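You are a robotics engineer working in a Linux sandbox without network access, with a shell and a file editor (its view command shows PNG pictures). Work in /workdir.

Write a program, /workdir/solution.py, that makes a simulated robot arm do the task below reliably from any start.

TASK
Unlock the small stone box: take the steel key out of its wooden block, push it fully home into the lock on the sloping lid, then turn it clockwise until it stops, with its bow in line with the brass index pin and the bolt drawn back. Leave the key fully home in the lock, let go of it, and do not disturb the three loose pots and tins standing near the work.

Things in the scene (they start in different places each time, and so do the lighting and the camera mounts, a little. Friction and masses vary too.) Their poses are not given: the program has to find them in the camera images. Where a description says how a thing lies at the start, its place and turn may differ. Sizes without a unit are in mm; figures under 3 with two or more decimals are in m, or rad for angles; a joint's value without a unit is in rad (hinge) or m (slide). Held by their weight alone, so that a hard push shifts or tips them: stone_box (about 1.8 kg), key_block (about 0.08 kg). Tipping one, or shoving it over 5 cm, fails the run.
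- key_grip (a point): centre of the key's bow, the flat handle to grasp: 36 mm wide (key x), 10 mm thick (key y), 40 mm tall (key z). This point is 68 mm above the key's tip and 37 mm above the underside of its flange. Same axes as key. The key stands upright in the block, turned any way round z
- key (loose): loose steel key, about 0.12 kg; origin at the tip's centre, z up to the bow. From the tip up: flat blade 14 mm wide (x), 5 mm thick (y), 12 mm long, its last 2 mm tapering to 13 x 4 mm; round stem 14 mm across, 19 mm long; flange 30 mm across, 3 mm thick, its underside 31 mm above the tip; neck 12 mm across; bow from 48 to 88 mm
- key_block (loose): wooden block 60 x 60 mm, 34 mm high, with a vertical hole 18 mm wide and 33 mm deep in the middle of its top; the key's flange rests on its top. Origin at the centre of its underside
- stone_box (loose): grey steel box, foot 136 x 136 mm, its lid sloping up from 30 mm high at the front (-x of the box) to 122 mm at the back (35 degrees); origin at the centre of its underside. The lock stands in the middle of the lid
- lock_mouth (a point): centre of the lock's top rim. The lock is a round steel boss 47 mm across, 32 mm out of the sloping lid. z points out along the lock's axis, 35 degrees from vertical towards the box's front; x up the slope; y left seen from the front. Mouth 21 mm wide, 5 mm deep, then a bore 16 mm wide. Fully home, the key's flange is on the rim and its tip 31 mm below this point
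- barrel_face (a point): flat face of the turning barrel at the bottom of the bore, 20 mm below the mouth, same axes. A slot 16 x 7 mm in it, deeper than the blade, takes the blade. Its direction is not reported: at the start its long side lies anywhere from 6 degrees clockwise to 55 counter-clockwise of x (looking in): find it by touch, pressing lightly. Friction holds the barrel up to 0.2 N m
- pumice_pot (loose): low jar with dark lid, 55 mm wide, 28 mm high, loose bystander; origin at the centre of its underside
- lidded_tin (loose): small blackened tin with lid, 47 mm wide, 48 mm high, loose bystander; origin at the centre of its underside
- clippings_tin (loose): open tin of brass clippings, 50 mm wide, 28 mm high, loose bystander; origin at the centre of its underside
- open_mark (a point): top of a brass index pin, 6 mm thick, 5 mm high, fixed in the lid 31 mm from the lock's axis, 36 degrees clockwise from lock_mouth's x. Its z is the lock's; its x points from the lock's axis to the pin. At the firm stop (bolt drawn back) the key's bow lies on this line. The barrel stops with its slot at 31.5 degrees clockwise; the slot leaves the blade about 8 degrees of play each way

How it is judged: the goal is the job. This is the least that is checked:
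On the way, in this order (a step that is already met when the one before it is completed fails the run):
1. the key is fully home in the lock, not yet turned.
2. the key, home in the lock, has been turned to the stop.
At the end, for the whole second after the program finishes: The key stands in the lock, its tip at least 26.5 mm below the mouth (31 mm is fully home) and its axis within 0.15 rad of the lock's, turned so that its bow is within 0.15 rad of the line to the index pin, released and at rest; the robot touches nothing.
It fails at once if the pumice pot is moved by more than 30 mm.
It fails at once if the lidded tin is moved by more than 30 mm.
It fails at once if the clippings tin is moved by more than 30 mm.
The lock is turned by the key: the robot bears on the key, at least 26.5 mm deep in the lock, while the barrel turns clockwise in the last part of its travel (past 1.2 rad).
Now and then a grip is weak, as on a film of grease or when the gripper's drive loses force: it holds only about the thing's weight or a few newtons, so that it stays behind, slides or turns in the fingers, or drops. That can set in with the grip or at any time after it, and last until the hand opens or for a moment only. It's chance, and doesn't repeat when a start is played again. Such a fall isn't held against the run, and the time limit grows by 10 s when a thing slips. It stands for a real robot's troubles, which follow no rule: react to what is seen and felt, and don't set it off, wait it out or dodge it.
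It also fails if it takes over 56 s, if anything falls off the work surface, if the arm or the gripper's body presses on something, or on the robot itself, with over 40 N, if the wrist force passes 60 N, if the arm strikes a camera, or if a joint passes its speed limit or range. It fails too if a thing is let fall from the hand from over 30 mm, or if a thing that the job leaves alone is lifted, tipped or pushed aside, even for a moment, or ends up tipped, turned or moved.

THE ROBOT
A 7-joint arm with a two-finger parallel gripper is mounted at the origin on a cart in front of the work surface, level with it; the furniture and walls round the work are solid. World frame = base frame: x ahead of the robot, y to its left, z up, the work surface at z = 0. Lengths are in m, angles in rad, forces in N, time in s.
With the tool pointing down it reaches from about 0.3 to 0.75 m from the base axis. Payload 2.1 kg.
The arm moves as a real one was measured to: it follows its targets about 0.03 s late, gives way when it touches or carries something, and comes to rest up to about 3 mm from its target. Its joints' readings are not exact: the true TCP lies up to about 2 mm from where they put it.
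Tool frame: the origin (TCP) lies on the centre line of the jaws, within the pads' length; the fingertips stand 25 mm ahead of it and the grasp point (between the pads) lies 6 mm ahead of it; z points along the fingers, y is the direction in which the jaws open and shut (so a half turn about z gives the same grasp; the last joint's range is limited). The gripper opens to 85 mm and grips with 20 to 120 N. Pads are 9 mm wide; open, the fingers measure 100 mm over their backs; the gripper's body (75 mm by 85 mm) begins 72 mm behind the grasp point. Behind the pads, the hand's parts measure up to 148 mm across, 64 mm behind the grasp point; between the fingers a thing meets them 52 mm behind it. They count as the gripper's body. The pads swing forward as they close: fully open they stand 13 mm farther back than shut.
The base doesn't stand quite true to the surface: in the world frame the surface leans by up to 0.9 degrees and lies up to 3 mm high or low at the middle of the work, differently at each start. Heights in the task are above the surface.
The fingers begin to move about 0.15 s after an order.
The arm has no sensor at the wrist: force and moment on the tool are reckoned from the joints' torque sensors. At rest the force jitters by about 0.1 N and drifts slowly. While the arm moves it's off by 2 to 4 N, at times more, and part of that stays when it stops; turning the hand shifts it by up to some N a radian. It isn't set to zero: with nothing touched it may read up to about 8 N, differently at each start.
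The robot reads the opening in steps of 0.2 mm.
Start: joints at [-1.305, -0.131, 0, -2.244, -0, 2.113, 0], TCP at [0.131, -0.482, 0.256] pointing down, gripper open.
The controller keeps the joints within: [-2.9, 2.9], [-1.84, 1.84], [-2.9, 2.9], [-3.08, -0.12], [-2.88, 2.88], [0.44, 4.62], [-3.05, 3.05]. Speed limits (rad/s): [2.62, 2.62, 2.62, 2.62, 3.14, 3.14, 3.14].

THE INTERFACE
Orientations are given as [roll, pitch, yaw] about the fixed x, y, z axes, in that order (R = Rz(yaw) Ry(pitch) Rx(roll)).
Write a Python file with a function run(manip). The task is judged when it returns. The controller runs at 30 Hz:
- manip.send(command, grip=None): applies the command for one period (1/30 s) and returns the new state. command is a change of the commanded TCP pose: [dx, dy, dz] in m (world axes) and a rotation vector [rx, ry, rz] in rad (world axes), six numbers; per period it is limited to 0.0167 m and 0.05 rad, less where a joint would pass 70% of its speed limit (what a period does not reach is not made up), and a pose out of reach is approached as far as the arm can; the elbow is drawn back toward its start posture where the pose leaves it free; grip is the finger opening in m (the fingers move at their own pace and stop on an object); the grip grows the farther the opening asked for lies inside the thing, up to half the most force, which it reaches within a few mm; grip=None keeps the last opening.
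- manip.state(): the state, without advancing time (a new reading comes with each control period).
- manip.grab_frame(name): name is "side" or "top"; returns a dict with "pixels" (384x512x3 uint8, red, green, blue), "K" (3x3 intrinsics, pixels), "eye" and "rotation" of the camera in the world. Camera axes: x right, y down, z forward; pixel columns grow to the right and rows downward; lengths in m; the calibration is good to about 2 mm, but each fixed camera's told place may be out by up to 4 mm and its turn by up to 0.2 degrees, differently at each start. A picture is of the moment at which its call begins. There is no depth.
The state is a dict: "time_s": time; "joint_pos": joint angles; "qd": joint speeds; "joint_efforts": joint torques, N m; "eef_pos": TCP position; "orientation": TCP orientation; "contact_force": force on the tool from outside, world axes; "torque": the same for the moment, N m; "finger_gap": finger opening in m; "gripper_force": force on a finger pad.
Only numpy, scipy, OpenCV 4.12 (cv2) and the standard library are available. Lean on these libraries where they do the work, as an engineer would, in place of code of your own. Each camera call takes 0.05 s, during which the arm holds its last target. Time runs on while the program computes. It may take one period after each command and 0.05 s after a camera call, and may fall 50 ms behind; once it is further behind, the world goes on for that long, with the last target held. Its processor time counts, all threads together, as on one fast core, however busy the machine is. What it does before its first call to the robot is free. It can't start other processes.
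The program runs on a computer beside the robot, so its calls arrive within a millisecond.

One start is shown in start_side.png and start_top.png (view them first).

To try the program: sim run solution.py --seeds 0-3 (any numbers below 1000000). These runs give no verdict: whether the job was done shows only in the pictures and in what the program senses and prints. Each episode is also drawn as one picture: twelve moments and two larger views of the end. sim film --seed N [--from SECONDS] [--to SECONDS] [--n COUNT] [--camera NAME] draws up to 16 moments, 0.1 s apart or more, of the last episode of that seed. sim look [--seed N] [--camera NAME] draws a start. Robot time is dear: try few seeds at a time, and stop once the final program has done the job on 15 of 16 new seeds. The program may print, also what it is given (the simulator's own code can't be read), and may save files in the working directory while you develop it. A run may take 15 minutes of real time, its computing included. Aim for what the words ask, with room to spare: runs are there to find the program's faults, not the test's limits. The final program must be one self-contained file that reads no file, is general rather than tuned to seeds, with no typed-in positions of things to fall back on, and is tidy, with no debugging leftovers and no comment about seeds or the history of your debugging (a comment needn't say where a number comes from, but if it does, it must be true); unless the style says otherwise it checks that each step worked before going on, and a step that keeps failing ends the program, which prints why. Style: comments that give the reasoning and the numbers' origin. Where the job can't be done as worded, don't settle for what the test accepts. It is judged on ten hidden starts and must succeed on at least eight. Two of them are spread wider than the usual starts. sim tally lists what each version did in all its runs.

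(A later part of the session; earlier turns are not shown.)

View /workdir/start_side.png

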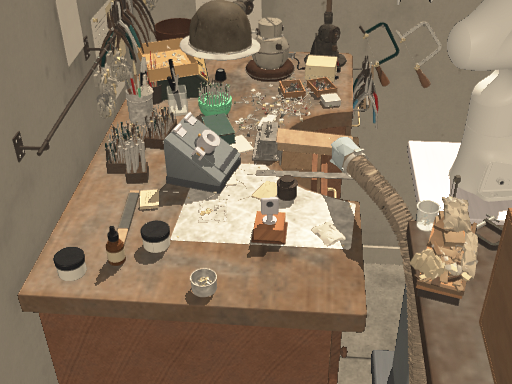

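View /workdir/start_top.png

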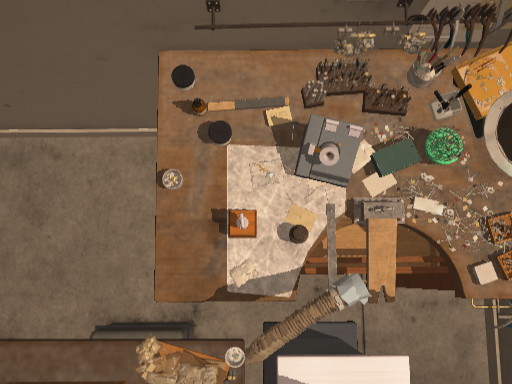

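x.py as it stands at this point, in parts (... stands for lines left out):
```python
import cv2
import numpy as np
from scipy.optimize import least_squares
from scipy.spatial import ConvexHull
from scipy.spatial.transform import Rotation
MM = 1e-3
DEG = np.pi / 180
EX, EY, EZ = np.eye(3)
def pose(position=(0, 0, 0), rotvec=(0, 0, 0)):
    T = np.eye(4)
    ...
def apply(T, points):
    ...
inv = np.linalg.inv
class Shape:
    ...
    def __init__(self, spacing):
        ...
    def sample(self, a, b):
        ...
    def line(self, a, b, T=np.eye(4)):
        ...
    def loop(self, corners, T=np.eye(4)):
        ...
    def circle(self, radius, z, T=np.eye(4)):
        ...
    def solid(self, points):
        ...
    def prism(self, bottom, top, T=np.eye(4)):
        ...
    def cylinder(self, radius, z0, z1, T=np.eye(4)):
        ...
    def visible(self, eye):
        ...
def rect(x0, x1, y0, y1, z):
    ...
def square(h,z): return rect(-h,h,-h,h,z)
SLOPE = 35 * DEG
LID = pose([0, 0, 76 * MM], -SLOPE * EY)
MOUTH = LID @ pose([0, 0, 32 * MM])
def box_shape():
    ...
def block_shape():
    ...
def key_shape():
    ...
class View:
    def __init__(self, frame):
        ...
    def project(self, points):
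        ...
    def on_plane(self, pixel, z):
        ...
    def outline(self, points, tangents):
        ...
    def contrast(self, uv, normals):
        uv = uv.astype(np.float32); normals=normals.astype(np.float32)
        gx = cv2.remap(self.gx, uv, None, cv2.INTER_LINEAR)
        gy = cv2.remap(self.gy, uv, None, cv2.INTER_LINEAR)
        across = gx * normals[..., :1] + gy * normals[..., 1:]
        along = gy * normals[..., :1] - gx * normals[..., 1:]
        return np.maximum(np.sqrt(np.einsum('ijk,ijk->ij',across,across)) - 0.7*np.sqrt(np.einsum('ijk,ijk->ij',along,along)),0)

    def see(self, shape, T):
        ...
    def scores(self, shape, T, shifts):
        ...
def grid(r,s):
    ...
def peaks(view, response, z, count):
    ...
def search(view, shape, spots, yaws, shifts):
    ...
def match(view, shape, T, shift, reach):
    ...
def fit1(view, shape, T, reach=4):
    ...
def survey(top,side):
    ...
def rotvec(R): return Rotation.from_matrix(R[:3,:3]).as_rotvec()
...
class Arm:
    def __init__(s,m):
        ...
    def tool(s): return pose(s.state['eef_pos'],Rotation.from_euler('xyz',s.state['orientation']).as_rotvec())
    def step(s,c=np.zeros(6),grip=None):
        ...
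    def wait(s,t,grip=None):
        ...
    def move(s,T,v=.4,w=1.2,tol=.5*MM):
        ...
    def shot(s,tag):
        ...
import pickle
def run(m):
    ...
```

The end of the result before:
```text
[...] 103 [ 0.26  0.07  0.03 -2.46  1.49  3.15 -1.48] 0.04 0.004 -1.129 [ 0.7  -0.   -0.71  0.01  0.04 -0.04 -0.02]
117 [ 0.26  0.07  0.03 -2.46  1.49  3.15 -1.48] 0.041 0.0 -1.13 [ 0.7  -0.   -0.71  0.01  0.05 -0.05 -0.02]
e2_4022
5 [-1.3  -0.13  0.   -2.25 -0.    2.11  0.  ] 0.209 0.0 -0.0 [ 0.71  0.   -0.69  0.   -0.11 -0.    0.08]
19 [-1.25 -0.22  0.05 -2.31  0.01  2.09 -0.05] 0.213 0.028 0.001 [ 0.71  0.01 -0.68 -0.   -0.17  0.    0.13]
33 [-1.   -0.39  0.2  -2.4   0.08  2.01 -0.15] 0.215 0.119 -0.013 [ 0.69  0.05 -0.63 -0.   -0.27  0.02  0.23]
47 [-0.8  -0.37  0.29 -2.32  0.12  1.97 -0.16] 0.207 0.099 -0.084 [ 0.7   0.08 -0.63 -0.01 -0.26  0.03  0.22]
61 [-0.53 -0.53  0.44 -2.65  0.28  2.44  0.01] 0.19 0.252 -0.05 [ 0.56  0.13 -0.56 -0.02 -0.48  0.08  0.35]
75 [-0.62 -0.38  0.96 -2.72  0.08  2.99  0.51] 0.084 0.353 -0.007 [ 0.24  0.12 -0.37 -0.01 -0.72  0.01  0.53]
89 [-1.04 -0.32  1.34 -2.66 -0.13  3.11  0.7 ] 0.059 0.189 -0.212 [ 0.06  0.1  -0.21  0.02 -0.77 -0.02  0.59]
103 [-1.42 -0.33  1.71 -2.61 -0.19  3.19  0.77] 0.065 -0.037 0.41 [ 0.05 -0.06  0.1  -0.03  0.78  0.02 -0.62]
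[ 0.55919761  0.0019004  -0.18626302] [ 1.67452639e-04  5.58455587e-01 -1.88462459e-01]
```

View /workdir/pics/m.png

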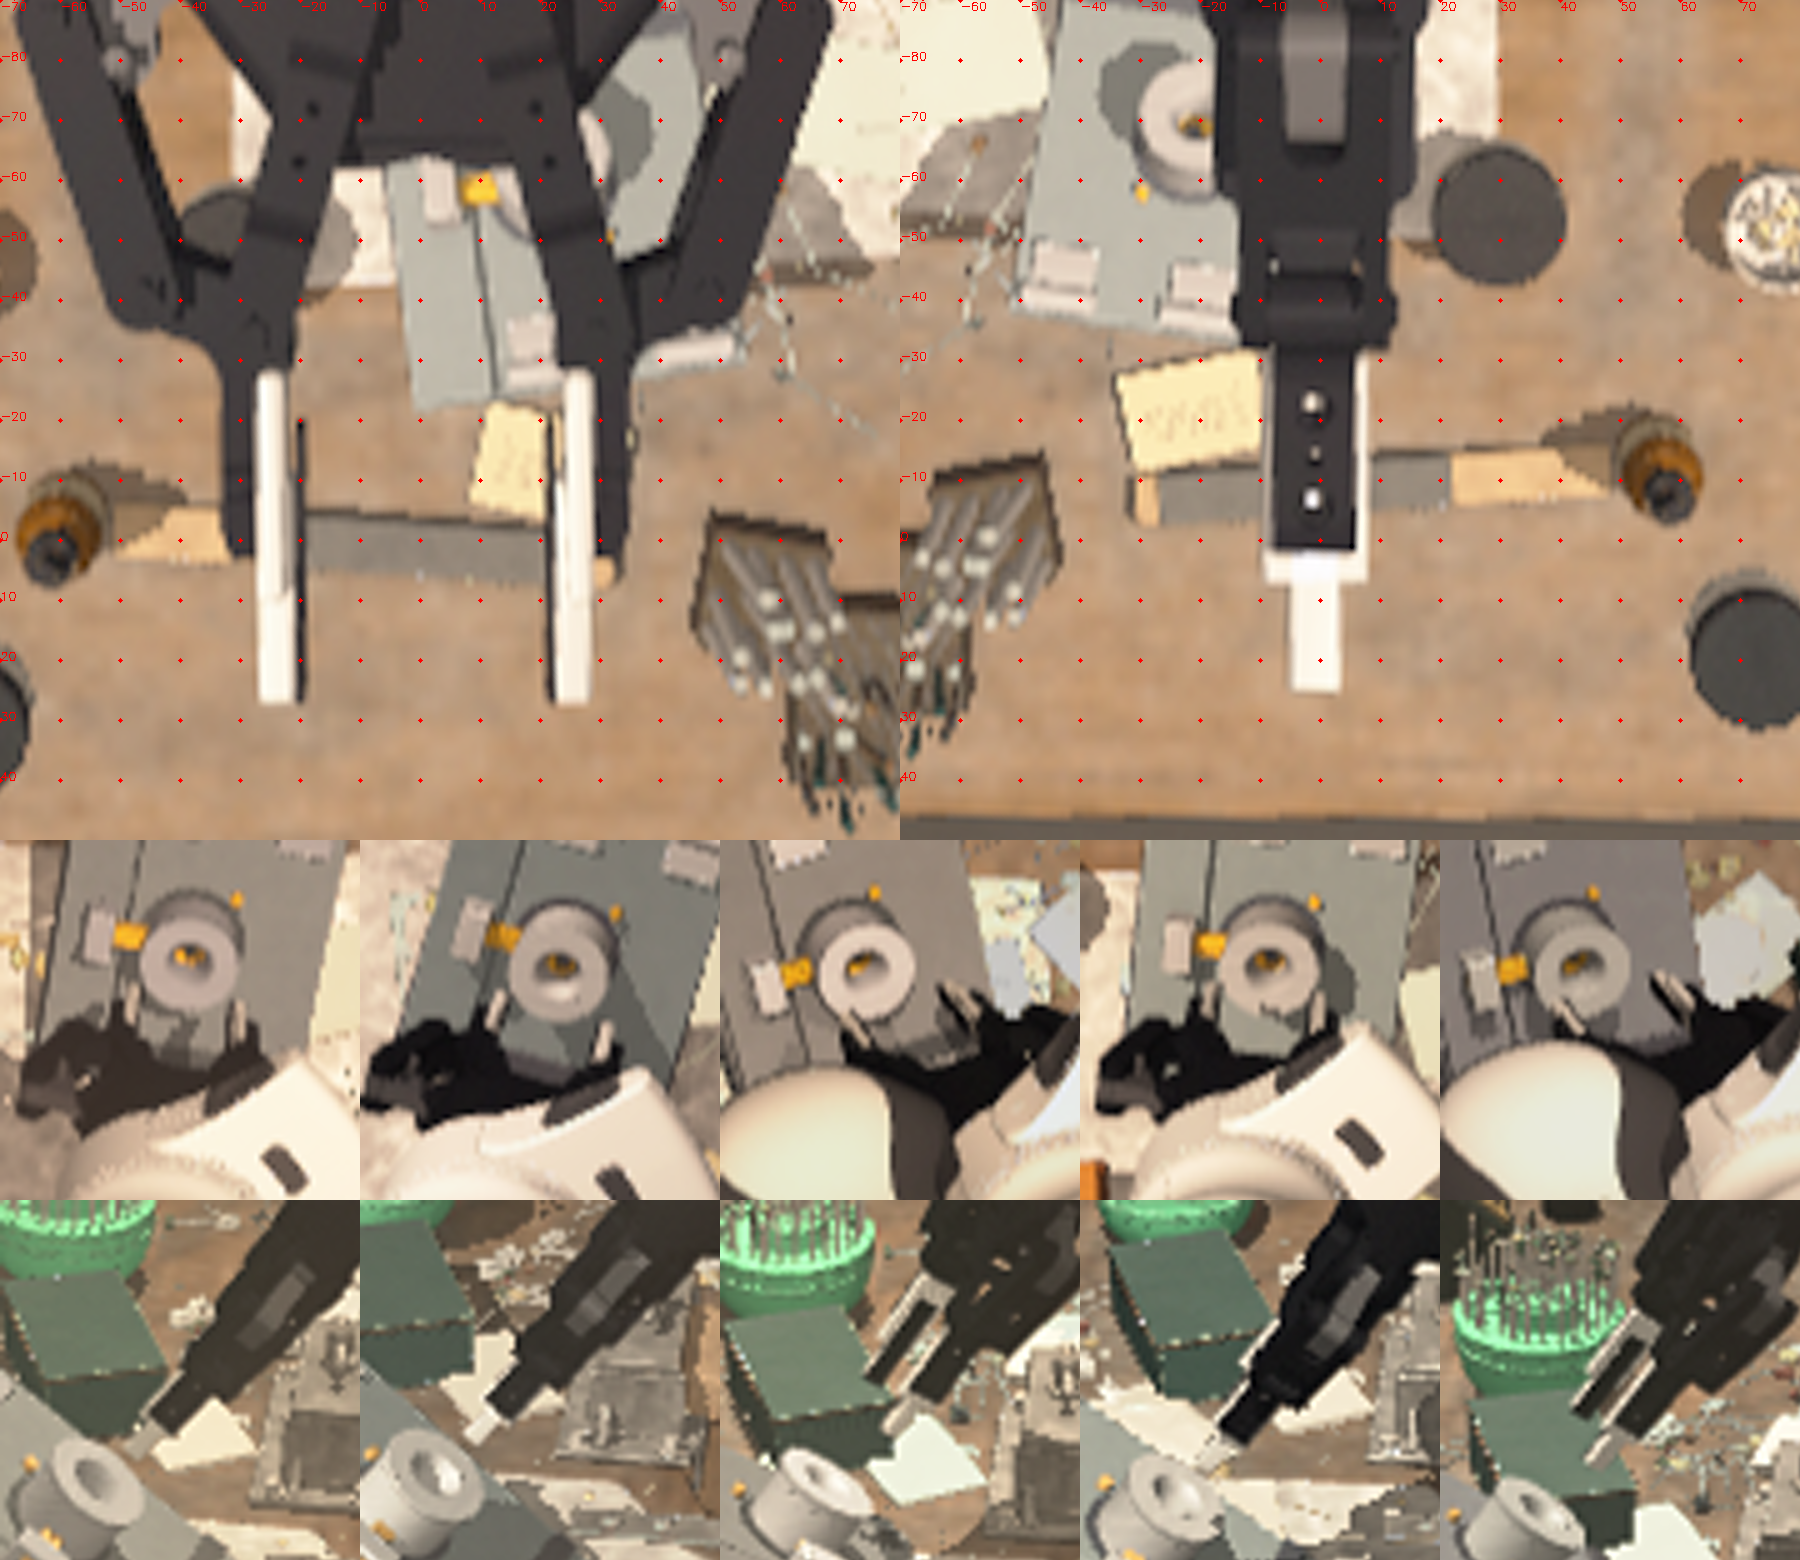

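```bash
cd /workdir; cat > solution.py <<'E'
"""Take the key from its block, push it home in the box's lock and turn it to the stop.

Things are found by fitting edge models to the two cameras' pictures. The cameras' told
poses can be out by nearly a centimetre at the work, more than the lock's mouth forgives,
so the hand is first shown to both of them and their error is taken out. The slot, the
seat and the stop are then found by touch.

Poses are 4x4 matrices. "Spin" is the angle of the key's bow about the lock's axis,
counter-clockwise from up the slope; "depth" is that of the key's tip below the mouth.
"""
import cv2
import numpy as np
from numpy.linalg import inv, norm
from scipy.optimize import least_squares
from scipy.spatial import ConvexHull
from scipy.spatial.transform import Rotation

cv2.setNumThreads(1)  # processor time counts for all threads together

MM = 1e-3
DEG = np.pi / 180
DT = 1 / 30
EX, EY, EZ = np.eye(3)
IDENTITY = np.eye(4)


class Failure(Exception):
    """A step has failed for good; the message says why."""


def pose(position=(0, 0, 0), rotvec=(0, 0, 0)):
    T = np.eye(4)
    T[:3, :3] = cv2.Rodrigues(np.asarray(rotvec, float))[0]
    T[:3, 3] = position
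    return T


def apply(T, points):
    return points @ T[:3, :3].T + T[:3, 3]


def raised(T, height):
    return pose(height * EZ) @ T


def pose_error(goal, T):
    """The shift and rotation vector, in world axes, that take T to goal."""
    return np.r_[goal[:3, 3] - T[:3, 3], Rotation.from_matrix(goal[:3, :3] @ T[:3, :3].T).as_rotvec()]


def span(low, high, step):
    return np.arange(low, high + step / 2, step)


def grid(xs, ys=None):
    return np.stack(np.meshgrid(xs, xs if ys is None else ys), axis=-1).reshape(-1, 2)


# From the task: the lid rises from 30 to 122 mm, so its middle is 76 mm high.
SLOPE = 35 * DEG
LID = pose(76 * MM * EZ, -SLOPE * EY)
MOUTH = LID @ pose(32 * MM * EZ)
KEY_IN_BLOCK = pose(3 * MM * EZ)  # flange 31 mm above the tip, on a 34 mm block
FACE_DEPTH = 20 * MM
HOME_DEPTH = 31 * MM
PIN_SPIN = -36 * DEG
STOP_SPIN = -(31.5 + 8) * DEG  # the slot's stop plus the blade's play

# The fingers take the whole height of the bow and end 2.5 mm above the flange (its top
# is at 34 mm, the TCP 25 mm behind the tips): a push cannot slide the key far up them.
DOWN = pose(rotvec=np.pi * EX)
TOOL_ON_KEY = pose((34 + 2.5 + 25) * MM * EZ) @ DOWN
OPENING = 40 * MM  # clears the 30 mm flange, yet keeps the hand narrow among the pots


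# ------------------------------------------------------------------------ edge models

class Shape:
    """Points along a thing's edges, and convex solids that hide them. Built in mm.

    A closer spacing of the points gives an edge more weight in a fit.
    """

    def __init__(self):
        self.edges = np.empty((0, 6))  # point, tangent
        self.solids = []
        self.rods = []

    @staticmethod
    def along(a, b, spacing):
        n = max(1, round(norm(b - a) / (spacing * MM)))
        shares = (np.arange(n)[:, None] + 0.5) / n
        return np.hstack([a + shares * (b - a), np.tile((b - a) / norm(b - a), (n, 1))])

    def lines(self, starts, ends, spacing, T=IDENTITY):
        for pair in zip(starts, ends):
            self.edges = np.vstack([self.edges, self.along(*apply(T, np.array(pair) * MM), spacing)])

    def loop(self, corners, spacing, T=IDENTITY):
        self.lines(corners, np.roll(corners, 1, axis=0), spacing, T)

    def solid(self, bottom, top, T=IDENTITY):
        hull = ConvexHull(apply(T, np.vstack([bottom, top]) * MM))
        self.solids.append(np.unique(hull.equations.round(7), axis=0))

    def prism(self, bottom, top, spacing):
        self.loop(bottom, spacing)
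        self.loop(top, spacing)
        self.lines(bottom, top, spacing)
        self.solid(bottom, top)

    def rod(self, radius, z0, z1):
        """A cylinder on the z axis; its outline depends on where it is seen from."""
        self.solid(circle(radius, z0), circle(radius, z1))
        self.rods.append((radius * MM, z0 * MM * EZ, z1 * MM * EZ))

    def visible(self, eye):
        """The edge points, and their tangents, from which no solid hides the eye."""
        side = np.cross(EZ, eye) / norm(eye[:2])
        edges = np.vstack([self.edges] + [self.along(a + r * side, b + r * side, 1.5)
                                          for radius, a, b in self.rods for r in (radius, -radius)])
        for planes in self.solids:
            # The solid is shrunk by 0.1 mm so that it does not hide its own near edges.
            outside = edges[:, :3] @ planes[:, :3].T + planes[:, 3] + 0.1 * MM
            rate = (eye - edges[:, :3]) @ planes[:, :3].T + 1e-12
            enter = np.where(rate < 0, -outside / rate, 0).max(axis=1)
            leave = np.where(rate > 0, -outside / rate, 1).min(axis=1)
            edges = edges[enter >= leave]
        return edges[:, :3], edges[:, 3:]


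def rect(x0, x1, y0, y1, z):
    return np.array([[x0, y0, z], [x1, y0, z], [x1, y1, z], [x0, y1, z]], float)


def square(half, z):
    return rect(-half, half, -half, half, z)


def circle(radius, z):
    angles = np.linspace(0, 2 * np.pi, round(3 * radius), endpoint=False)  # sides of about 2 mm
    return np.c_[radius * np.cos(angles), radius * np.sin(angles), np.full_like(angles, z)]


# Sizes that the task does not give were measured in the cameras' pictures.

def box_shape():
    s = Shape()
    s.prism(square(68, 0), square(68, 16), 6)  # dark foot
    eaves = square(65.5, 0)
    eaves[:, 2] = 69 + eaves[:, 0] * np.tan(SLOPE)
    s.solid(square(65.5, 16), eaves)
    s.lines(square(65.5, 16), eaves, 6)
    s.loop(rect(-79, 79, -64.5, 64.5, 0), 6, LID)
    s.lines([[-71, -62, 0], [-59, -62, 0]], [[-71, 30, 0], [-59, 30, 0]], 3, LID)  # dark stripe
    for y in (-57.5, -0.5):
        s.loop(rect(51, 65.5, y, y + 24, 1), 3, LID)  # hinge leaves
    for ring in (circle(26, 0), circle(23.5, 32), circle(10.5, 32)):  # collar, boss, mouth
        s.loop(ring, 2, LID)
    s.solid(circle(26, 0), circle(23.5, 32), LID)
    s.solid(rect(-13, 13, 24, 50, 0), rect(-13, 13, 24, 50, 16), LID)  # bolt and keeper
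    return s


def block_shape():
    s = Shape()
    s.loop(square(30, 34), 2)
    s.lines(square(30, 4), square(30, 34), 5)
    s.loop(square(34.5, 0), 5)  # plinth
    s.solid(square(30, 0), square(30, 34))
    return s


def key_shape(shank):
    """The key; without its shank for when that is hidden in a hole."""
    s = Shape()
    # The bow's edges are rounded, so they show a little inside its 36 x 10 x 40 mm.
    bottom, top = (rect(-17.5, 17.5, -4.3, 4.3, z) for z in (49, 87))
    s.loop(top, 1.5)
    s.loop(bottom, 3)
    s.lines(bottom, top, 2.5)
    s.solid(bottom, top)
    s.loop(circle(15, 31.5), 2)
    s.loop(circle(15, 33.5), 2)
    s.solid(circle(15, 31.5), circle(15, 33.5))
    s.rod(6, 34, 48)
    if shank:
        s.rod(7, 12, 31)
        s.prism(rect(-7, 7, -2.5, 2.5, 0), rect(-7, 7, -2.5, 2.5, 12), 2)
    return s


def finger_parts(gap):
    """Tip, plate and black backing of both fingers; z runs back from the fingertips."""
    for side in (1, -1):
        for half, y0, y1, z0, z1 in ((4.3, 0, 7.5, 0, 46), (8.5, 2.5, 7, 18.5, 56), (7, 7.5, 13.5, 24.5, 58)):
            yield [rect(-half, half, side * (gap / 2 + y0), side * (gap / 2 + y1), z) for z in (z0, z1)]


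def hand_shape():
    """The fingers in the tool frame at OPENING, where the tips have swung back 1.7 mm."""
    s = Shape()
    for ends in finger_parts(OPENING / MM):
        s.prism(*(corners * [1, 1, -1] + 23.3 * EZ for corners in ends), 2.5)
    knuckle = np.array([[0, 21, -38], [0, 36, -38.5], [0, 47.5, -40.5], [0, 50.5, -45.5],
                        [0, 42, -52], [0, 18, -52]])
    for side in (1, -1):
        s.prism(knuckle * [1, side, 1] - 13 * EX, knuckle * [1, side, 1] + 13 * EX, 5)
    return s


def gripped(key):
    """Add the fingers to a key model as things that hide it."""
    for ends in finger_parts(10):
        key.solid(*ends, pose(36.5 * MM * EZ))
    return key


BOX, BLOCK, HAND = box_shape(), block_shape(), hand_shape()
KEY_HEAD = key_shape(shank=False)
HELD_HEAD = gripped(key_shape(shank=False))
HELD_KEY = gripped(key_shape(shank=True))


# ----------------------------------------------------------------------------- vision

class View:
    """One picture with its camera. `offset` is that camera's error, in pixels.

    Given an earlier view as `background`, only edges that are new since then count.
    """

    def __init__(self, frame, offset, background=None):
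        self.K = np.asarray(frame["K"], float)
        self.eye = np.asarray(frame["eye"], float)
        self.R = Rotation.from_euler("xyz", frame["rotation"]).as_matrix()
        self.offset = offset
        self.rgb = np.asarray(frame["pixels"], np.float32)
        self.gradients = []
        for image in [self.rgb] + ([self.rgb - background.rgb] if background else []):
            smooth = cv2.GaussianBlur(image, (0, 0), 0.6)
            self.gradients.append([cv2.Scharr(smooth, -1, *order, scale=1 / 32) for order in ((1, 0), (0, 1))])

    def project(self, points):
        p = (points - self.eye) @ (self.R @ self.K.T)
        return p[..., :2] / p[..., 2:] + self.offset

    def ray(self, pixel):
        ray = self.R @ np.linalg.solve(self.K, [*(pixel - self.offset), 1])
        return ray / norm(ray)

    def on_plane(self, pixel, z):
        ray = self.ray(pixel)
        return self.eye + ray * (z - self.eye[2]) / ray[2]

    def outline(self, shape, T):
        """Visible model points of a shape at pose T, their pixels and edge normals."""
        points, tangents = shape.visible(apply(inv(T), self.eye))
        pixels = self.project(apply(T, points))
        d = self.project(apply(T, points + MM * tangents)) - pixels
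        return points, pixels, d[:, ::-1] * [1, -1] / (norm(d, axis=1, keepdims=True) + 1e-9)

    def strength(self, pixels, normals):
        """How clearly edges with these normals show at a 2-D array of pixels, 0 to 1."""
        pixels, normals = pixels.astype(np.float32), normals.astype(np.float32)
        nx, ny = normals[..., :1], normals[..., 1:]
        contrast = np.inf
        for pair in self.gradients:
            gx, gy = (cv2.remap(g, pixels, None, cv2.INTER_LINEAR) for g in pair)
            across, along = (np.sqrt(np.einsum("ijk,ijk->ij", g, g))
                             for g in (gx * nx + gy * ny, gy * nx - gx * ny))
            contrast = np.minimum(contrast, np.maximum(across - 0.7 * along, 0))
        return contrast / (contrast + 15)  # saturates, so a few glaring edges cannot win

    def best_shift(self, shape, T, shifts):
        """Slide the outline over the picture; return the best score and its shift's index."""
        _, pixels, normals = self.outline(shape, T)
        scores = self.strength(pixels + shifts[:, None], normals).mean(axis=1)
        return scores.max(), scores.argmax()

    def fit(self, shape, T, reach):
        """Match a shape within `reach` pixels of T; return score, pixel shift and turn about z."""
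        coarse = grid(span(-reach, reach, 1))
        fine = coarse[self.best_shift(shape, T, coarse)[1]] + grid(span(-1, 1, 0.5))
        score, best = self.best_shift(shape, T, fine)
        x = np.r_[fine[best], 0]
        steps = span(-1.5, 1.5, 0.25)
        for _ in range(3):
            # Pull each model point to the strongest edge along its normal.
            points, pixels, normals = self.outline(shape, T @ pose(rotvec=x[2] * EZ))
            pixels = pixels + x[:2]
            profiles = self.strength(pixels[:, None] + steps[:, None] * normals[:, None], normals[:, None])
            profiles = cv2.GaussianBlur(profiles, (7, 1), 1.5, borderType=cv2.BORDER_REPLICATE)
            peak = steps[profiles.argmax(axis=1)]
            weights = profiles.max(axis=1) * (abs(peak) < steps[-1])
            found = pixels + peak[:, None] * normals

            def misses(x):
                model = self.project(apply(T @ pose(rotvec=x[2] * EZ), points)) + x[:2]
                return weights * ((model - found) * normals).sum(axis=1)

            x = least_squares(misses, x, loss="cauchy", f_scale=0.3, xtol=1e-3).x
        return score, x[:2], x[2]


def candidates(top, response, z):
    """World points at height z under the three highest peaks that the arm could reach."""
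    found = []
    for _ in range(40):
        pixel = cv2.minMaxLoc(response)[3]
        cv2.circle(response, pixel, 22, -1e3, -1)
        point = top.on_plane(np.array(pixel), z)
        if point[0] > 0.2 and 0.28 < norm(point[:2]) < 0.85:
            found.append(point)
    return found[:3]


def search(top, shape, points, yaws, shifts):
    """Best match of a shape standing on the surface near any of the points: score, yaw, point."""
    matches = [(0, 0, np.zeros(3))]
    for point in points:
        for yaw in yaws:
            score, best = top.best_shift(shape, pose(point * [1, 1, 0], yaw * EZ), shifts)
            matches.append((score, yaw, top.on_plane(top.project(point) + shifts[best], point[2])))
    return max(matches, key=lambda match: match[0])


def local_mean(image, size):
    return cv2.blur(image.astype(np.float32), (size, size))


def spot_box(top):
    """Rough pose of the box: a grey patch about 55 pixels wide whose edges fit."""
    _, saturation, value = cv2.split(cv2.cvtColor(top.rgb / 255, cv2.COLOR_RGB2HSV))
    grey = (saturation < 0.33) & (value > 0.25) & (value < 0.8)
    points = candidates(top, local_mean(grey, 51) - 0.8 * local_mean(grey, 81), LID[2, 3])
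    _, yaw, point = search(top, BOX, points, span(-60, 60, 5) * DEG, grid(span(-12, 12, 1.5)))
    score, yaw, point = search(top, BOX, [point], yaw + span(-5, 5, 1) * DEG, grid(span(-2, 2, 0.5)))
    if score < 0.42:
        raise Failure(f"the box is not to be seen (best match {score:.2f})")
    return pose(point * [1, 1, 0], yaw * EZ)


def spot_block(top):
    """Rough pose of the block: a strongly coloured patch 25 pixels wide with a dull middle."""
    chroma = np.ptp(top.rgb, axis=2)
    response = local_mean(chroma, 25) - 0.4 * local_mean(chroma, 9) - 0.5 * local_mean(chroma, 45)
    score, yaw, point = search(top, BLOCK, candidates(top, response, 34 * MM),
                               span(0, 84, 6) * DEG, grid(span(-4, 4, 1)))
    if score < 0.38:
        raise Failure(f"the key's block is not to be seen (best match {score:.2f})")
    return pose(point * [1, 1, 0], yaw * EZ)


def triangulate(views, shape, T, anchor, reach):
    """Refine pose T in the (top, side) views by crossing the rays to the model point `anchor`.

    Returns the pose and the poorer of the two scores.
    """
    scores, shifts, turns = zip(*(view.fit(shape, T, reach) for view in views))
    rays = [view.ray(view.project(apply(T, anchor)) + shift) for view, shift in zip(views, shifts)]
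    across = [np.eye(3) - np.outer(ray, ray) for ray in rays]
    point = np.linalg.solve(sum(across), sum(a @ view.eye for a, view in zip(across, views)))
    T = T @ pose(rotvec=np.dot([0.75, 0.25], turns) * EZ)  # yaw shows best from above
    return pose(point - apply(T, anchor)) @ T, min(scores)


def standing_key(views, seat):
    """Pose and score of a key standing at about `seat`, turned any way about its axis."""
    shifts = grid(span(-1.5, 1.5, 0.5))
    key = max((seat @ pose(rotvec=yaw * EZ) for yaw in span(-90, 87, 3) * DEG),
              key=lambda T: sum(view.best_shift(KEY_HEAD, T, shifts)[0] for view in views))
    return triangulate(views, KEY_HEAD, key, 60 * MM * EZ, 1)


def slid_key(view, shape, key, sideways, lengthways, tilts):
    """Pose and score of a key expected at `key` that may have moved in the pads' plane."""
    pivot = pose(64 * MM * EZ)  # middle of the pads' hold on the bow
    slides = grid(sideways, lengthways) @ np.array([EX, EZ])
    shifts = view.project(apply(key @ pivot, slides)) - view.project((key @ pivot)[:3, 3])
    matches = []
    for tilt in tilts:
        turn = pivot @ pose(rotvec=tilt * EY) @ inv(pivot)
        score, best = view.best_shift(shape, key @ turn, shifts)
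        matches.append((key @ pose(slides[best]) @ turn, score))
    return max(matches, key=lambda match: match[1])


# ------------------------------------------------------------------------------ robot

class Robot:
    def __init__(self, manip):
        self.manip = manip
        self.offsets = {"top": np.zeros(2), "side": np.zeros(2)}  # shared by all views of a camera
        self.read(manip.state())

    def read(self, state):
        self.time = state["time_s"]
        self.tool = pose(state["eef_pos"], Rotation.from_euler("xyz", state["orientation"]).as_rotvec())
        self.force = np.asarray(state["contact_force"])
        # The last joint lies on the key's axis. Its own sensor is steadier than the reckoned
        # moment, as the wrist is nearly stretched out (singular) at the lock.
        self.twist = state["joint_efforts"][6]
        self.gap = state["finger_gap"]
        self.squeeze = state["gripper_force"]

    def step(self, command=(0,) * 6, grip=None):
        self.read(self.manip.send(list(command), grip))

    def wait(self, seconds, grip=None):
        """Hold still; return the mean force and twist of the last three periods."""
        readings = []
        for _ in range(round(seconds / DT)):
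            self.step(grip=grip)
            readings.append(np.r_[self.force, self.twist])
        mean = np.mean(readings[-3:], axis=0)
        return mean[:3], mean[3]

    def move(self, goal, speed=0.4, turn_rate=1.2, within=0.6 * MM, abort=lambda: False):
        """Go straight to a pose through free space; a large `within` makes it a via point.

        It steers by the measured pose, as the controller drops what a period cannot reach.
        """
        pace = 0
        for _ in range(round(7 / DT)):
            error = pose_error(goal, self.tool)
            if max(norm(error[:3]), 0.1 * norm(error[3:])) < within or abort():
                return
            left = max(norm(error[:3]) / speed, norm(error[3:]) / turn_rate)  # s at full pace
            # Speed up in 0.3 s, brake in 0.45 s, and close a fifth of the rest per period.
            pace = min(1, pace + DT / 0.3, np.sqrt(2 * left / 0.45), 0.2 * left / DT)
            self.step(error / left * pace * DT)
        raise Failure(f"the arm cannot reach {goal[:3, 3].round(3)}")

    def look(self, name, background=None):
        return View(self.manip.grab_frame(name), self.offsets[name], background)

    def empty(self):
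        return self.gap < 4 * MM

    def firm(self):
        """A good grip on the bow reads about 8.2 mm and 60 N."""
        return 6 * MM < self.gap < 11 * MM and self.squeeze > 30


# -------------------------------------------------------------------------------- job

class Job:
    def __init__(self, manip):
        self.robot = Robot(manip)
        self.start_views = [self.robot.look("top"), self.robot.look("side")]
        self.box = spot_box(self.start_views[0])
        self.block = spot_block(self.start_views[0])
        self.grasp = TOOL_ON_KEY  # the tool's pose in the key's frame
        self.force_zero, self.twist_zero = np.zeros(3), 0

    @property
    def mouth(self):
        return self.box @ MOUTH

    @property
    def key(self):
        return self.robot.tool @ inv(self.grasp)

    @property
    def depth(self):
        return -(inv(self.mouth) @ self.key)[2, 3]

    @property
    def spin(self):
        return self.spin_of(self.key)

    def spin_of(self, key):
        x, y, _ = key[:3, 0] @ self.mouth[:3, :3]
        return np.arctan2(y, x)

    def in_lock(self, depth, spin=0):
        return self.mouth @ pose(-depth * EZ, spin * EZ)

    def calibrate(self):
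        """Show the open fingers to both cameras and take each camera's error out."""
        robot = self.robot
        # Swing round the base at 0.32 m, over the tools on the bench.
        robot.step(grip=OPENING)
        robot.move(pose([0.42, -0.18, 0.32], -0.9 * EZ) @ DOWN, within=0.08)
        # Rolled 50 degrees, with the jaws along x, both cameras see the fingers in profile.
        # They are held near both lock and key, about 80 mm above the top of the box.
        x, y, _ = 0.65 * self.mouth[:3, 3] + 0.35 * self.block[:3, 3]
        for height in (0.21, 0.25, 0.29):
            robot.move(pose([x, y, height], 50 * DEG * EX) @ pose(rotvec=-90 * DEG * EZ) @ DOWN, within=3 * MM)
            robot.wait(0.2)
            views = [robot.look(name, view) for name, view in zip(("top", "side"), self.start_views)]
            fits = [view.fit(HAND, robot.tool, 7) for view in views]
            if min(fit[0] for fit in fits) > 0.3:
                for view, (_, shift, _) in zip(views, fits):
                    view.offset += shift
                self.box, _ = triangulate(self.start_views, BOX, self.box, MOUTH[:3, 3], 8)
                self.block, _ = triangulate(self.start_views, BLOCK, self.block, 34 * MM * EZ, 8)
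                return
        raise Failure("the cameras cannot make out the fingers")

    def pull_key(self, key):
        """Grip the key standing in its block and lift it clear. False if the grip fails."""
        robot = self.robot
        # Of the two equal grasps, take the one that leaves less turning on the way to the lock.
        if key[:3, 0] @ self.box[:3, 0] < 0:
            key = key @ pose(rotvec=np.pi * EZ)
        self.grasp = TOOL_ON_KEY
        grip = key @ TOOL_ON_KEY
        robot.move(raised(grip, 0.14), turn_rate=1.4, within=0.015)
        robot.move(raised(grip, 0.06), 0.2, within=0.005)
        for _ in range(3):
            robot.move(grip, 0.12)
            robot.wait(0.6, grip=0)
            if robot.firm():
                # With 13 mm of it still in the hole, a key that does not follow falls back in.
                robot.move(raised(grip, 18 * MM), 0.08, within=MM)
                seen, _ = slid_key(robot.look("side"), HELD_HEAD, self.key,
                                   span(-3, 3, 1) * MM, span(-20, 4, 1) * MM, [0])
                lag = (self.key - seen)[2, 3]
                if robot.firm() and lag < 4 * MM:
                    # The tip ends 0.16 m high, above the box's 122 mm.
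                    robot.move(raised(grip, 0.17), 0.25, within=0.015, abort=robot.empty)
                    return not robot.empty()
                robot.move(raised(grip, 2 * MM), 0.05, within=MM)
            elif robot.gap > 25 * MM:
                grip = raised(grip, 2 * MM)  # the fingertips have caught the flange
            print("the grip on the key is not sound: gripping again")
            robot.wait(0.6, grip=OPENING)
        return False

    def aim(self):
        """Bring the key's tip in front of the mouth, measuring how it sits in the fingers."""
        robot = self.robot
        # At zero spin the bow faces the side camera, which so sees any slide or turn in the
        # pads. The first look is from 45 mm out, which leaves room for a key that has slid.
        robot.move(self.in_lock(-0.07) @ self.grasp, 0.3, 1.0, within=0.025, abort=robot.empty)
        for attempt, depth in enumerate((-45 * MM, -20 * MM, -25 * MM, -20 * MM)):
            robot.move(self.in_lock(depth) @ self.grasp, 0.15, 0.7, within=MM, abort=robot.empty)
            robot.wait(0.1)
            if robot.empty():
                return False
            view = robot.look("side", self.start_views[1])
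            seen, score = slid_key(view, HELD_KEY, self.key, span(-4, 4, 1) * MM, span(-4, 4, 1) * MM, [0])
            far, far_score = slid_key(view, HELD_KEY, self.key, span(-9, 9, 1.5) * MM,
                                      span(-36, 6, 1.5) * MM, span(-40, 16, 4) * DEG)
            slipped = far_score > score + 0.04
            seen, score = slid_key(view, HELD_KEY, far if slipped else seen, span(-1.5, 1.5, 0.3) * MM,
                                   span(-1.5, 1.5, 0.3) * MM, span(-3, 3, 1) * DEG if slipped else [0])
            if score < 0.25:
                continue
            self.grasp = inv(seen) @ robot.tool
            if slipped:
                print("the key has moved in the fingers: aiming again")
            elif attempt > 0:
                robot.move(self.in_lock(-8 * MM) @ self.grasp, 0.06, abort=robot.empty)
                self.force_zero, self.twist_zero = robot.wait(0.2)
                return not robot.empty()
        raise Failure("the key cannot be seen to sit still in the fingers")

    def press(self, force, spin_rate=0, sideways=(0, 0)):
        """One period of pressing the key into the lock; returns the force along the axis."""
        axes = self.mouth[:3, :3]
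        felt = (self.robot.force - self.force_zero) @ axes
        # The arm yields about 1 mm to 3 N, so 0.08 mm/N takes out a quarter of the error.
        inward = np.clip(0.08 * MM * (force - felt[2]), -0.8 * MM, 0.5 * MM)
        # Let the bore centre the key, ignoring the 3 N or so that the reading is off by.
        give = 0.04 * MM * np.clip(felt[:2] - np.clip(felt[:2], -3, 3), -8, 8)
        turn = spin_rate * DT * axes[:, 2]
        lever = self.robot.tool[:3, 3] - self.key[:3, 3]  # turn about the key's axis, not the tool's
        self.robot.step(np.r_[axes @ [*(give + sideways), -inward] + np.cross(turn, lever), turn])
        return felt[2]

    def push(self, force):
        """Press until the key has stood still for 0.3 s under most of the force."""
        depths = []
        for _ in range(round(5 / DT)):
            felt = self.press(force)
            depths.append(self.depth)
            stalled = len(depths) > 9 and depths[-1] - depths[-10] < 0.4 * MM and felt > 0.7 * force
            if stalled or self.robot.empty():
                return

    def enter_bore(self):
        """Push the key down to the barrel's face. False if it hangs up on the way."""
        self.push(6)
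        # Caught on the rim or in the mouth: feel outwards along a spiral, 1.5 mm a turn.
        times = span(0, 4, DT)
        spiral = 1.5 * MM * times[:, None] * np.c_[np.cos(2 * np.pi * times), np.sin(2 * np.pi * times)]
        caught = self.depth
        for sideways in np.diff(spiral, axis=0):
            if self.depth > FACE_DEPTH - 3 * MM:
                return True
            self.press(5, sideways=sideways)
            if self.depth > caught + 3 * MM:
                self.push(6)
                caught = self.depth
        return False

    def seat(self, sweep_anyway):
        """Turn the blade over the barrel's face until it drops in, and push it home."""
        # The slot lies between -6 and 55 degrees and takes the blade within 8 of that. Going
        # counter-clockwise from 0 covers this and cannot advance the barrel too early.
        start = self.depth
        if sweep_anyway or start < HOME_DEPTH - 4 * MM:
            for _ in range(round(4 / DT)):
                sunk = self.depth - start
                if sunk > 4 * MM or self.spin > 60 * DEG or self.robot.twist - self.twist_zero < -0.35:
                    break
                self.press(6, (8 if sunk > 1.5 * MM else 22) * DEG)
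        self.push(10)
        return self.depth > HOME_DEPTH - 4 * MM

    def regrip_in_lock(self):
        """Take a fresh grip on the key, which the lock holds meanwhile."""
        print("the grip has weakened in the lock: gripping again")
        for _ in range(8):
            self.press(0)
        self.robot.wait(0.5, grip=OPENING)
        self.robot.wait(0.6, grip=0)
        self.push(10)

    def turn(self):
        """Turn clockwise, keeping the key home. True if it meets the stop where it should."""
        robot = self.robot
        regrips = 0
        for _ in range(round(9 / DT)):
            if not robot.firm():
                if regrips == 3:
                    raise Failure("the fingers keep losing their grip on the key in the lock")
                regrips += 1
                self.regrip_in_lock()
            # 0.35 N m is well over the barrel's 0.2 of friction, yet too little to turn the box.
            if robot.twist - self.twist_zero > 0.35:
                return self.spin < STOP_SPIN + 6 * DEG
            if self.spin < STOP_SPIN - 12 * DEG:
                break
            self.press(7, -(40 if self.spin > STOP_SPIN + 8 * DEG else 12) * DEG)
        return False

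    def turn_back(self, spin):
        for _ in range(round(4 / DT)):
            if self.spin > spin - 0.5 * DEG:
                break
            self.press(6, np.clip(4 * (spin - self.spin), 8 * DEG, 40 * DEG))

    def let_go(self):
        """Line the bow up with the pin, within the slot's play, release it and draw back."""
        robot = self.robot
        self.turn_back(PIN_SPIN)
        for _ in range(8):
            self.press(2)
        robot.wait(0.6, grip=OPENING)
        robot.move(pose(0.09 * self.mouth[:3, 2]) @ robot.tool, 0.1, within=0.01)

    def run(self):
        self.calibrate()
        key, score = standing_key(self.start_views, self.block @ KEY_IN_BLOCK)
        if not (self.pull_key(key) and self.aim() and self.enter_bore() and self.seat(False) and self.turn()):
            raise Failure("step failed")
        self.let_go()
        self.robot.look("top"), self.robot.look("side")


def run(manip):
    try:
        Job(manip).run()
        print("unlocked")
    except Failure as failure:
        print(f"stopped: {failure}")
E
cat > dbg.py <<'E'

import pickle as _p, time as _t
_LOG=[];_SH=[];_TAG=[''];_J=[None]
def _fmt(r):
    if isinstance(r,np.ndarray) and r.shape==(4,4): return '%s%s'%((r[:3,3]*1e3).round(1),Rotation.from_matrix(r[:3,:3]).as_euler('xyz',degrees=True).round(1))
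    if isinstance(r,tuple): return ' '.join(_fmt(x) for x in r)
    return str(r) if r is None or isinstance(r,(bool,np.bool_,list)) else str(np.round(np.asarray(r,float),3))
def _wrap(n):
    f=getattr(Job,n)
    def g(s,*a,**k):
        old=_TAG[0];_TAG[0]=n;_J[0]=s; r=f(s,*a,**k); _TAG[0]=old
        print('%.1f %s -> %s | key %s F %s tw %.2f gap %.1f/%.0f'%(s.robot.time,n,_fmt(r),_fmt(inv(s.mouth)@s.key),((s.robot.force-s.force_zero)@s.mouth[:3,:3]).round(1),s.robot.twist-s.twist_zero,s.robot.gap*1e3,s.robot.squeeze))
        if n=='calibrate': print('  off',s.robot.offsets,'box',_fmt(s.box),'block',_fmt(s.block))
        if n=='aim': print('  inhand',_fmt(TOOL_ON_KEY@inv(s.grasp)))
        print('   ',*_N) if _N else 0; _N.clear()
        return r
    setattr(Job,n,g)
_N=[]
for _n in 'calibrate pull_key aim enter_bore seat turn let_go regrip_in_lock confirm find_key stand_up'.split():
    if hasattr(Job,_n): _wrap(_n)
_fit=View.fit
def _f(s,*a):
    r=_fit(s,*a); _N.append('fit %.2f/%.1f'%(r[0],r[2]/DEG)); return r
View.fit=_f
_sk=slid_key
def slid_key(v,s,k,*a):
    r=_sk(v,s,k,*a); d=inv(k)@r[0]; _N.append('slid %.2f(%.1f %.1f %.0f)'%(r[1],d[0,3]*1e3,d[2,3]*1e3,np.arcsin(d[0,2])/DEG)); return r
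class _M:
    def __init__(s,m): s.m=m
    def state(s): return s.m.state()
    def send(s,c,grip=None):
        st=s.m.send(c,grip); _LOG.append((_TAG[0],c,st)); return st
    def grab_frame(s,n):
        f=s.m.grab_frame(n); _SH.append((_TAG[0],n,s.m.state(),f)); return f
_run=run
def run(m):
    try: _run(_M(m))
    finally:
        j=_J[0]; name='data/r_%d.pkl'%_t.time_ns(); print('FILE',name)
        _p.dump(dict(log=_LOG,shots=_SH,**(dict(box=j.box,block=j.block,grasp=j.grasp,off=j.robot.offsets,f0=j.force_zero,t0=j.twist_zero) if j else {})),open(name,'wb'))
E
cat > go.sh <<'E'
#!/bin/bash
cd /workdir; cat solution.py dbg.py $2 > x.py; sim run x.py --seeds $1 > log.txt
python3 - <<'P'
import re,os
for b in re.split(r'(?m)^(?=seed \d+:)',open('log.txt').read()):
    m=re.search(r'FILE (\S+)',b)
    if m: os.rename(m[1],'data/r%s.pkl'%re.match(r'seed (\d+)',b)[1])
P
grep -v -E "FILE|printed:" log.txt | sed 's/(forces smoothed.*limit)//'
E
chmod +x go.sh; python3 - <<'E'
import pickle,numpy as np
log=pickle.load(open('data/e1_5550.pkl','rb'))[0]
print(np.array([l[2]['joint_efforts'][6] for l in log if l[0] in('press','spin')])[::3].round(2))
print(np.array([l[2]['joint_pos'][6] for l in log if l[0] in('press','spin')])[::3].round(2))
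E
```

```text
[ 0.04 -0.02 -0.05 -0.04  0.01 -0.06 -0.01 -0.14 -0.   -0.09 -0.11 -0.05
  0.    0.02  0.09  0.02  0.07  0.05  0.17  0.16  0.12  0.1   0.09  0.1
  0.04 -0.01  0.07 -0.06  0.02  0.05  0.08  0.07  0.05  0.08  0.06  0.03
  0.07  0.26  0.08  0.46  0.46  0.39  0.42  0.34  0.4   0.44  0.37  0.36
  0.38  0.39  0.13  0.14  0.2   0.13  0.2   0.1   0.08  0.08  0.04  0.17
  0.06  0.04  0.09  0.03 -0.03 -0.04 -0.25 -0.02  0.02 -0.21 -0.17 -0.07
 -0.09 -0.12  0.    0.01  0.14  0.07  0.18  0.35  0.17  0.11]
[-1.36 -1.36 -1.36 -1.37 -1.37 -1.38 -1.38 -1.39 -1.39 -1.4  -1.4  -1.41
 -1.41 -1.42 -1.42 -1.42 -1.43 -1.43 -1.44 -1.44 -1.45 -1.45 -1.46 -1.46
 -1.46 -1.47 -1.47 -1.48 -1.48 -1.49 -1.49 -1.49 -1.5  -1.5  -1.5  -1.5
 -1.5  -1.5  -1.5  -1.5  -1.5  -1.5  -1.49 -1.49 -1.48 -1.48 -1.48 -1.47
 -1.47 -1.47 -1.44 -1.39 -1.35 -1.3  -1.26 -1.22 -1.17 -1.13 -1.08 -1.04
 -1.   -0.96 -0.91 -0.89 -0.89 -0.89 -0.91 -0.95 -0.99 -1.04 -1.08 -1.12
 -1.17 -1.21 -1.25 -1.3  -1.34 -1.38 -1.43 -1.47 -1.47 -1.47]
```

```bash
cd /workdir; python3 - <<'E'
t=open('solution.py').read()
a=t.index("        # The last joint lies"); b=t.index('        self.gap =')
t=t[:a]+'        self.twist = -self.tool[:3, 2] @ state["torque"]  # positive when it resists a clockwise turn\n'+t[b:]
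t=t.replace(" or self.robot.twist - self.twist_zero < -0.35:",":")
t=t.replace("""            if robot.twist - self.twist_zero > 0.35:
""","""            if self.spin > STOP_SPIN + 7 * DEG:
                running += 0.2 * (robot.twist - running)
            if robot.twist - running > 0.3 or robot.twist - self.twist_zero > 0.8:
""").replace("        regrips = 0\n","        regrips, running = 0, robot.twist\n")
open('solution.py','w').write(t)
E
./go.sh 0-2
```

```text
seed 0: ran (21.82 s, 1.23 s of it while the program computed)
  peaks : {'wrist_N': 10.09, 'joint_speed': 0.56}
    3.6 calibrate -> None | key [ 21.9 116.2  63.6][ -41.8   32.9 -131.6] F [ 1.8  1.3 -3.3] tw 0.04 gap 39.9/0
      off {'top': array([-0.00706237, -0.97509137]), 'side': array([0.35748975, 2.87153894])} box [637.4  55.8   2.4][ 0.   0.  12.9] block [483.1 230.4   3.7][ 0.   0.  10.5]
        fit 0.51/-4.4 fit 0.56/-4.4 fit 0.56/0.1 fit 0.59/-0.6 fit 0.68/-1.8 fit 0.67/-0.8
    9.9 pull_key -> True | key [-40.9 203.4 103.4][32.3 14.5 68.4] F [-6.8 -8.1 -0.3] tw 0.48 gap 8.4/61
        fit 0.63/0.0 fit 0.55/2.6 slid 0.39(-3.0 -3.0 -0)
    14.2 aim -> True | key [ 1.6 -0.5  7.6][-0.  -0.1 -0.1] F [-0.1 -0.1  0.1] tw 0.01 gap 8.4/61
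      inhand [ 0.7 -0.   1. ][-0.  0. -0.]
        slid 0.41(1.0 1.0 -0) slid 0.41(1.5 1.5 -0) slid 0.42(-0.6 0.0 -0) slid 0.43(0.0 0.0 0) slid 0.43(0.0 0.0 0) slid 0.43(0.3 -0.0 0)
    17.3 enter_bore -> True | key [  0.1   0.5 -31.8][ 0.1 -0.1 -0. ] F [-1.3  0.3  5.5] tw -0.05 gap 8.4/62
    18.1 seat -> True | key [  3.1  -0.3 -34. ][-0.1 -0.3 -0. ] F [-0.2  0.1  9.5] tw -0.01 gap 8.4/62
    20.5 turn -> False | key [  6.3   0.4 -36.6][  0.1  -0.2 -51.8] F [6.  2.9 5.6] tw -0.01 gap 8.4/62
    stopped: step failed
seed 1: ran (23.6 s, 1.25 s of it while the program computed)
  peaks : {'wrist_N': 6.66, 'joint_speed': 0.71}
    3.7 calibrate -> None | key [ 72.4 138.3  32.2][ -36.9   28.6 -137.7] F [-5.6 -4.5 -4.8] tw 0.22 gap 39.9/0
      off {'top': array([-1.95099372,  1.42081839]), 'side': array([ 0.47824384, -0.78808568])} box [614.8  29.6  -0.9][ 0.   0.  23.4] block [558.4 284.8  -1.4][ 0.   0.  62.5]
        fit 0.48/-4.4 fit 0.55/-3.6 fit 0.58/-0.4 fit 0.53/-0.9 fit 0.63/2.3 fit 0.58/3.0
    9.0 pull_key -> True | key [ 90.  256.4   9.6][-24.   26.4 -45. ] F [ 1.  -0.1 -3.2] tw 0.16 gap 8.9/60
        fit 0.61/-0.6 fit 0.55/0.2 slid 0.37(-1.0 1.0 0)
    14.1 aim -> True | key [0.2 0.4 8.3][ 0.1 -0.1 -0. ] F [-0.   0.   0.1] tw -0.00 gap 8.9/60
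      inhand [-1.7  0.   2. ][-0.  0.  0.]
        slid 0.42(-2.0 2.0 0) slid 0.41(-1.5 1.5 0) slid 0.42(0.3 0.0 0) slid 0.45(0.0 0.0 0) slid 0.45(0.0 0.0 0) slid 0.45(0.0 0.0 0)
    16.7 enter_bore -> True | key [ -0.    0.2 -20.5][ 0.1 -0.  -0.1] F [-2.4  0.4  6.4] tw -0.09 gap 8.9/60
    19.1 seat -> True | key [  0.1   0.5 -32. ][ 0.1 -0.2 33.3] F [-3.1  1.2  8.1] tw 0.06 gap 8.9/60
    22.3 turn -> False | key [  2.8   0.9 -33.7][  0.2  -0.2 -51.6] F [ 1.2 -3.5  6.5] tw 0.03 gap 8.7/58
    stopped: step failed
seed 2: ran (23.62 s, 1.27 s of it while the program computed)
  peaks : {'wrist_N': 8.05, 'joint_speed': 0.66}
    3.8 calibrate -> None | key [ 0.5 80.3 79.7][ -50.5   42.4 -119.9] F [-2.9 -2.2 -4.2] tw 0.42 gap 39.9/0
      off {'top': array([ 0.23190543, -1.44309817]), 'side': array([-3.27091432,  3.55058281])} box [615.2 150.8   1.6][ 0.   0.  -7.8] block [487.9 267.4   1.5][0.  0.  1.1]
        fit 0.50/-3.9 fit 0.54/-6.2 fit 0.63/0.1 fit 0.56/0.4 fit 0.67/1.3 fit 0.61/0.6
    9.9 pull_key -> True | key [-66.4  98.2 120.5][33.  12.5 71.6] F [-5.7 -0.4 -5. ] tw -0.10 gap 8.7/60
        fit 0.62/-10.8 fit 0.56/4.1 slid 0.48(1.0 0.0 0)
    13.7 aim -> True | key [1.2 1.1 8.2][ 0.1 -0.1  0. ] F [-0.1 -0.1 -0.1] tw -0.01 gap 8.7/60
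      inhand [-1.  -0.   0.6][0. 0. 0.]
        slid 0.43(-1.0 -0.0 -0) slid 0.43(-1.5 0.0 -0) slid 0.43(-0.3 0.3 -0) slid 0.46(0.0 0.0 -0) slid 0.46(0.0 0.0 -0) slid 0.47(0.3 0.3 -0)
    19.3 enter_bore -> True | key [  1.1  -0.8 -33.5][ 0.2 -0.   0. ] F [-1.6  1.7  5.5] tw 0.05 gap 8.7/62
    19.9 seat -> True | key [  3.5  -0.6 -35.3][ 0.2 -0.3  0. ] F [-0.4  1.1  9.2] tw 0.01 gap 8.7/62
    22.3 turn -> False | key [  4.8  -0.4 -36.1][  0.3  -0.2 -51.7] F [ 1.9 -1.4  6.9] tw 0.48 gap 8.9/65
    stopped: step failed
seed 0 drawn, picture: /workdir/pics/film_30_0.png
seed 1 drawn, picture: /workdir/pics/film_30_1.png
seed 2 drawn, picture: /workdir/pics/film_30_2.png
3 run
```

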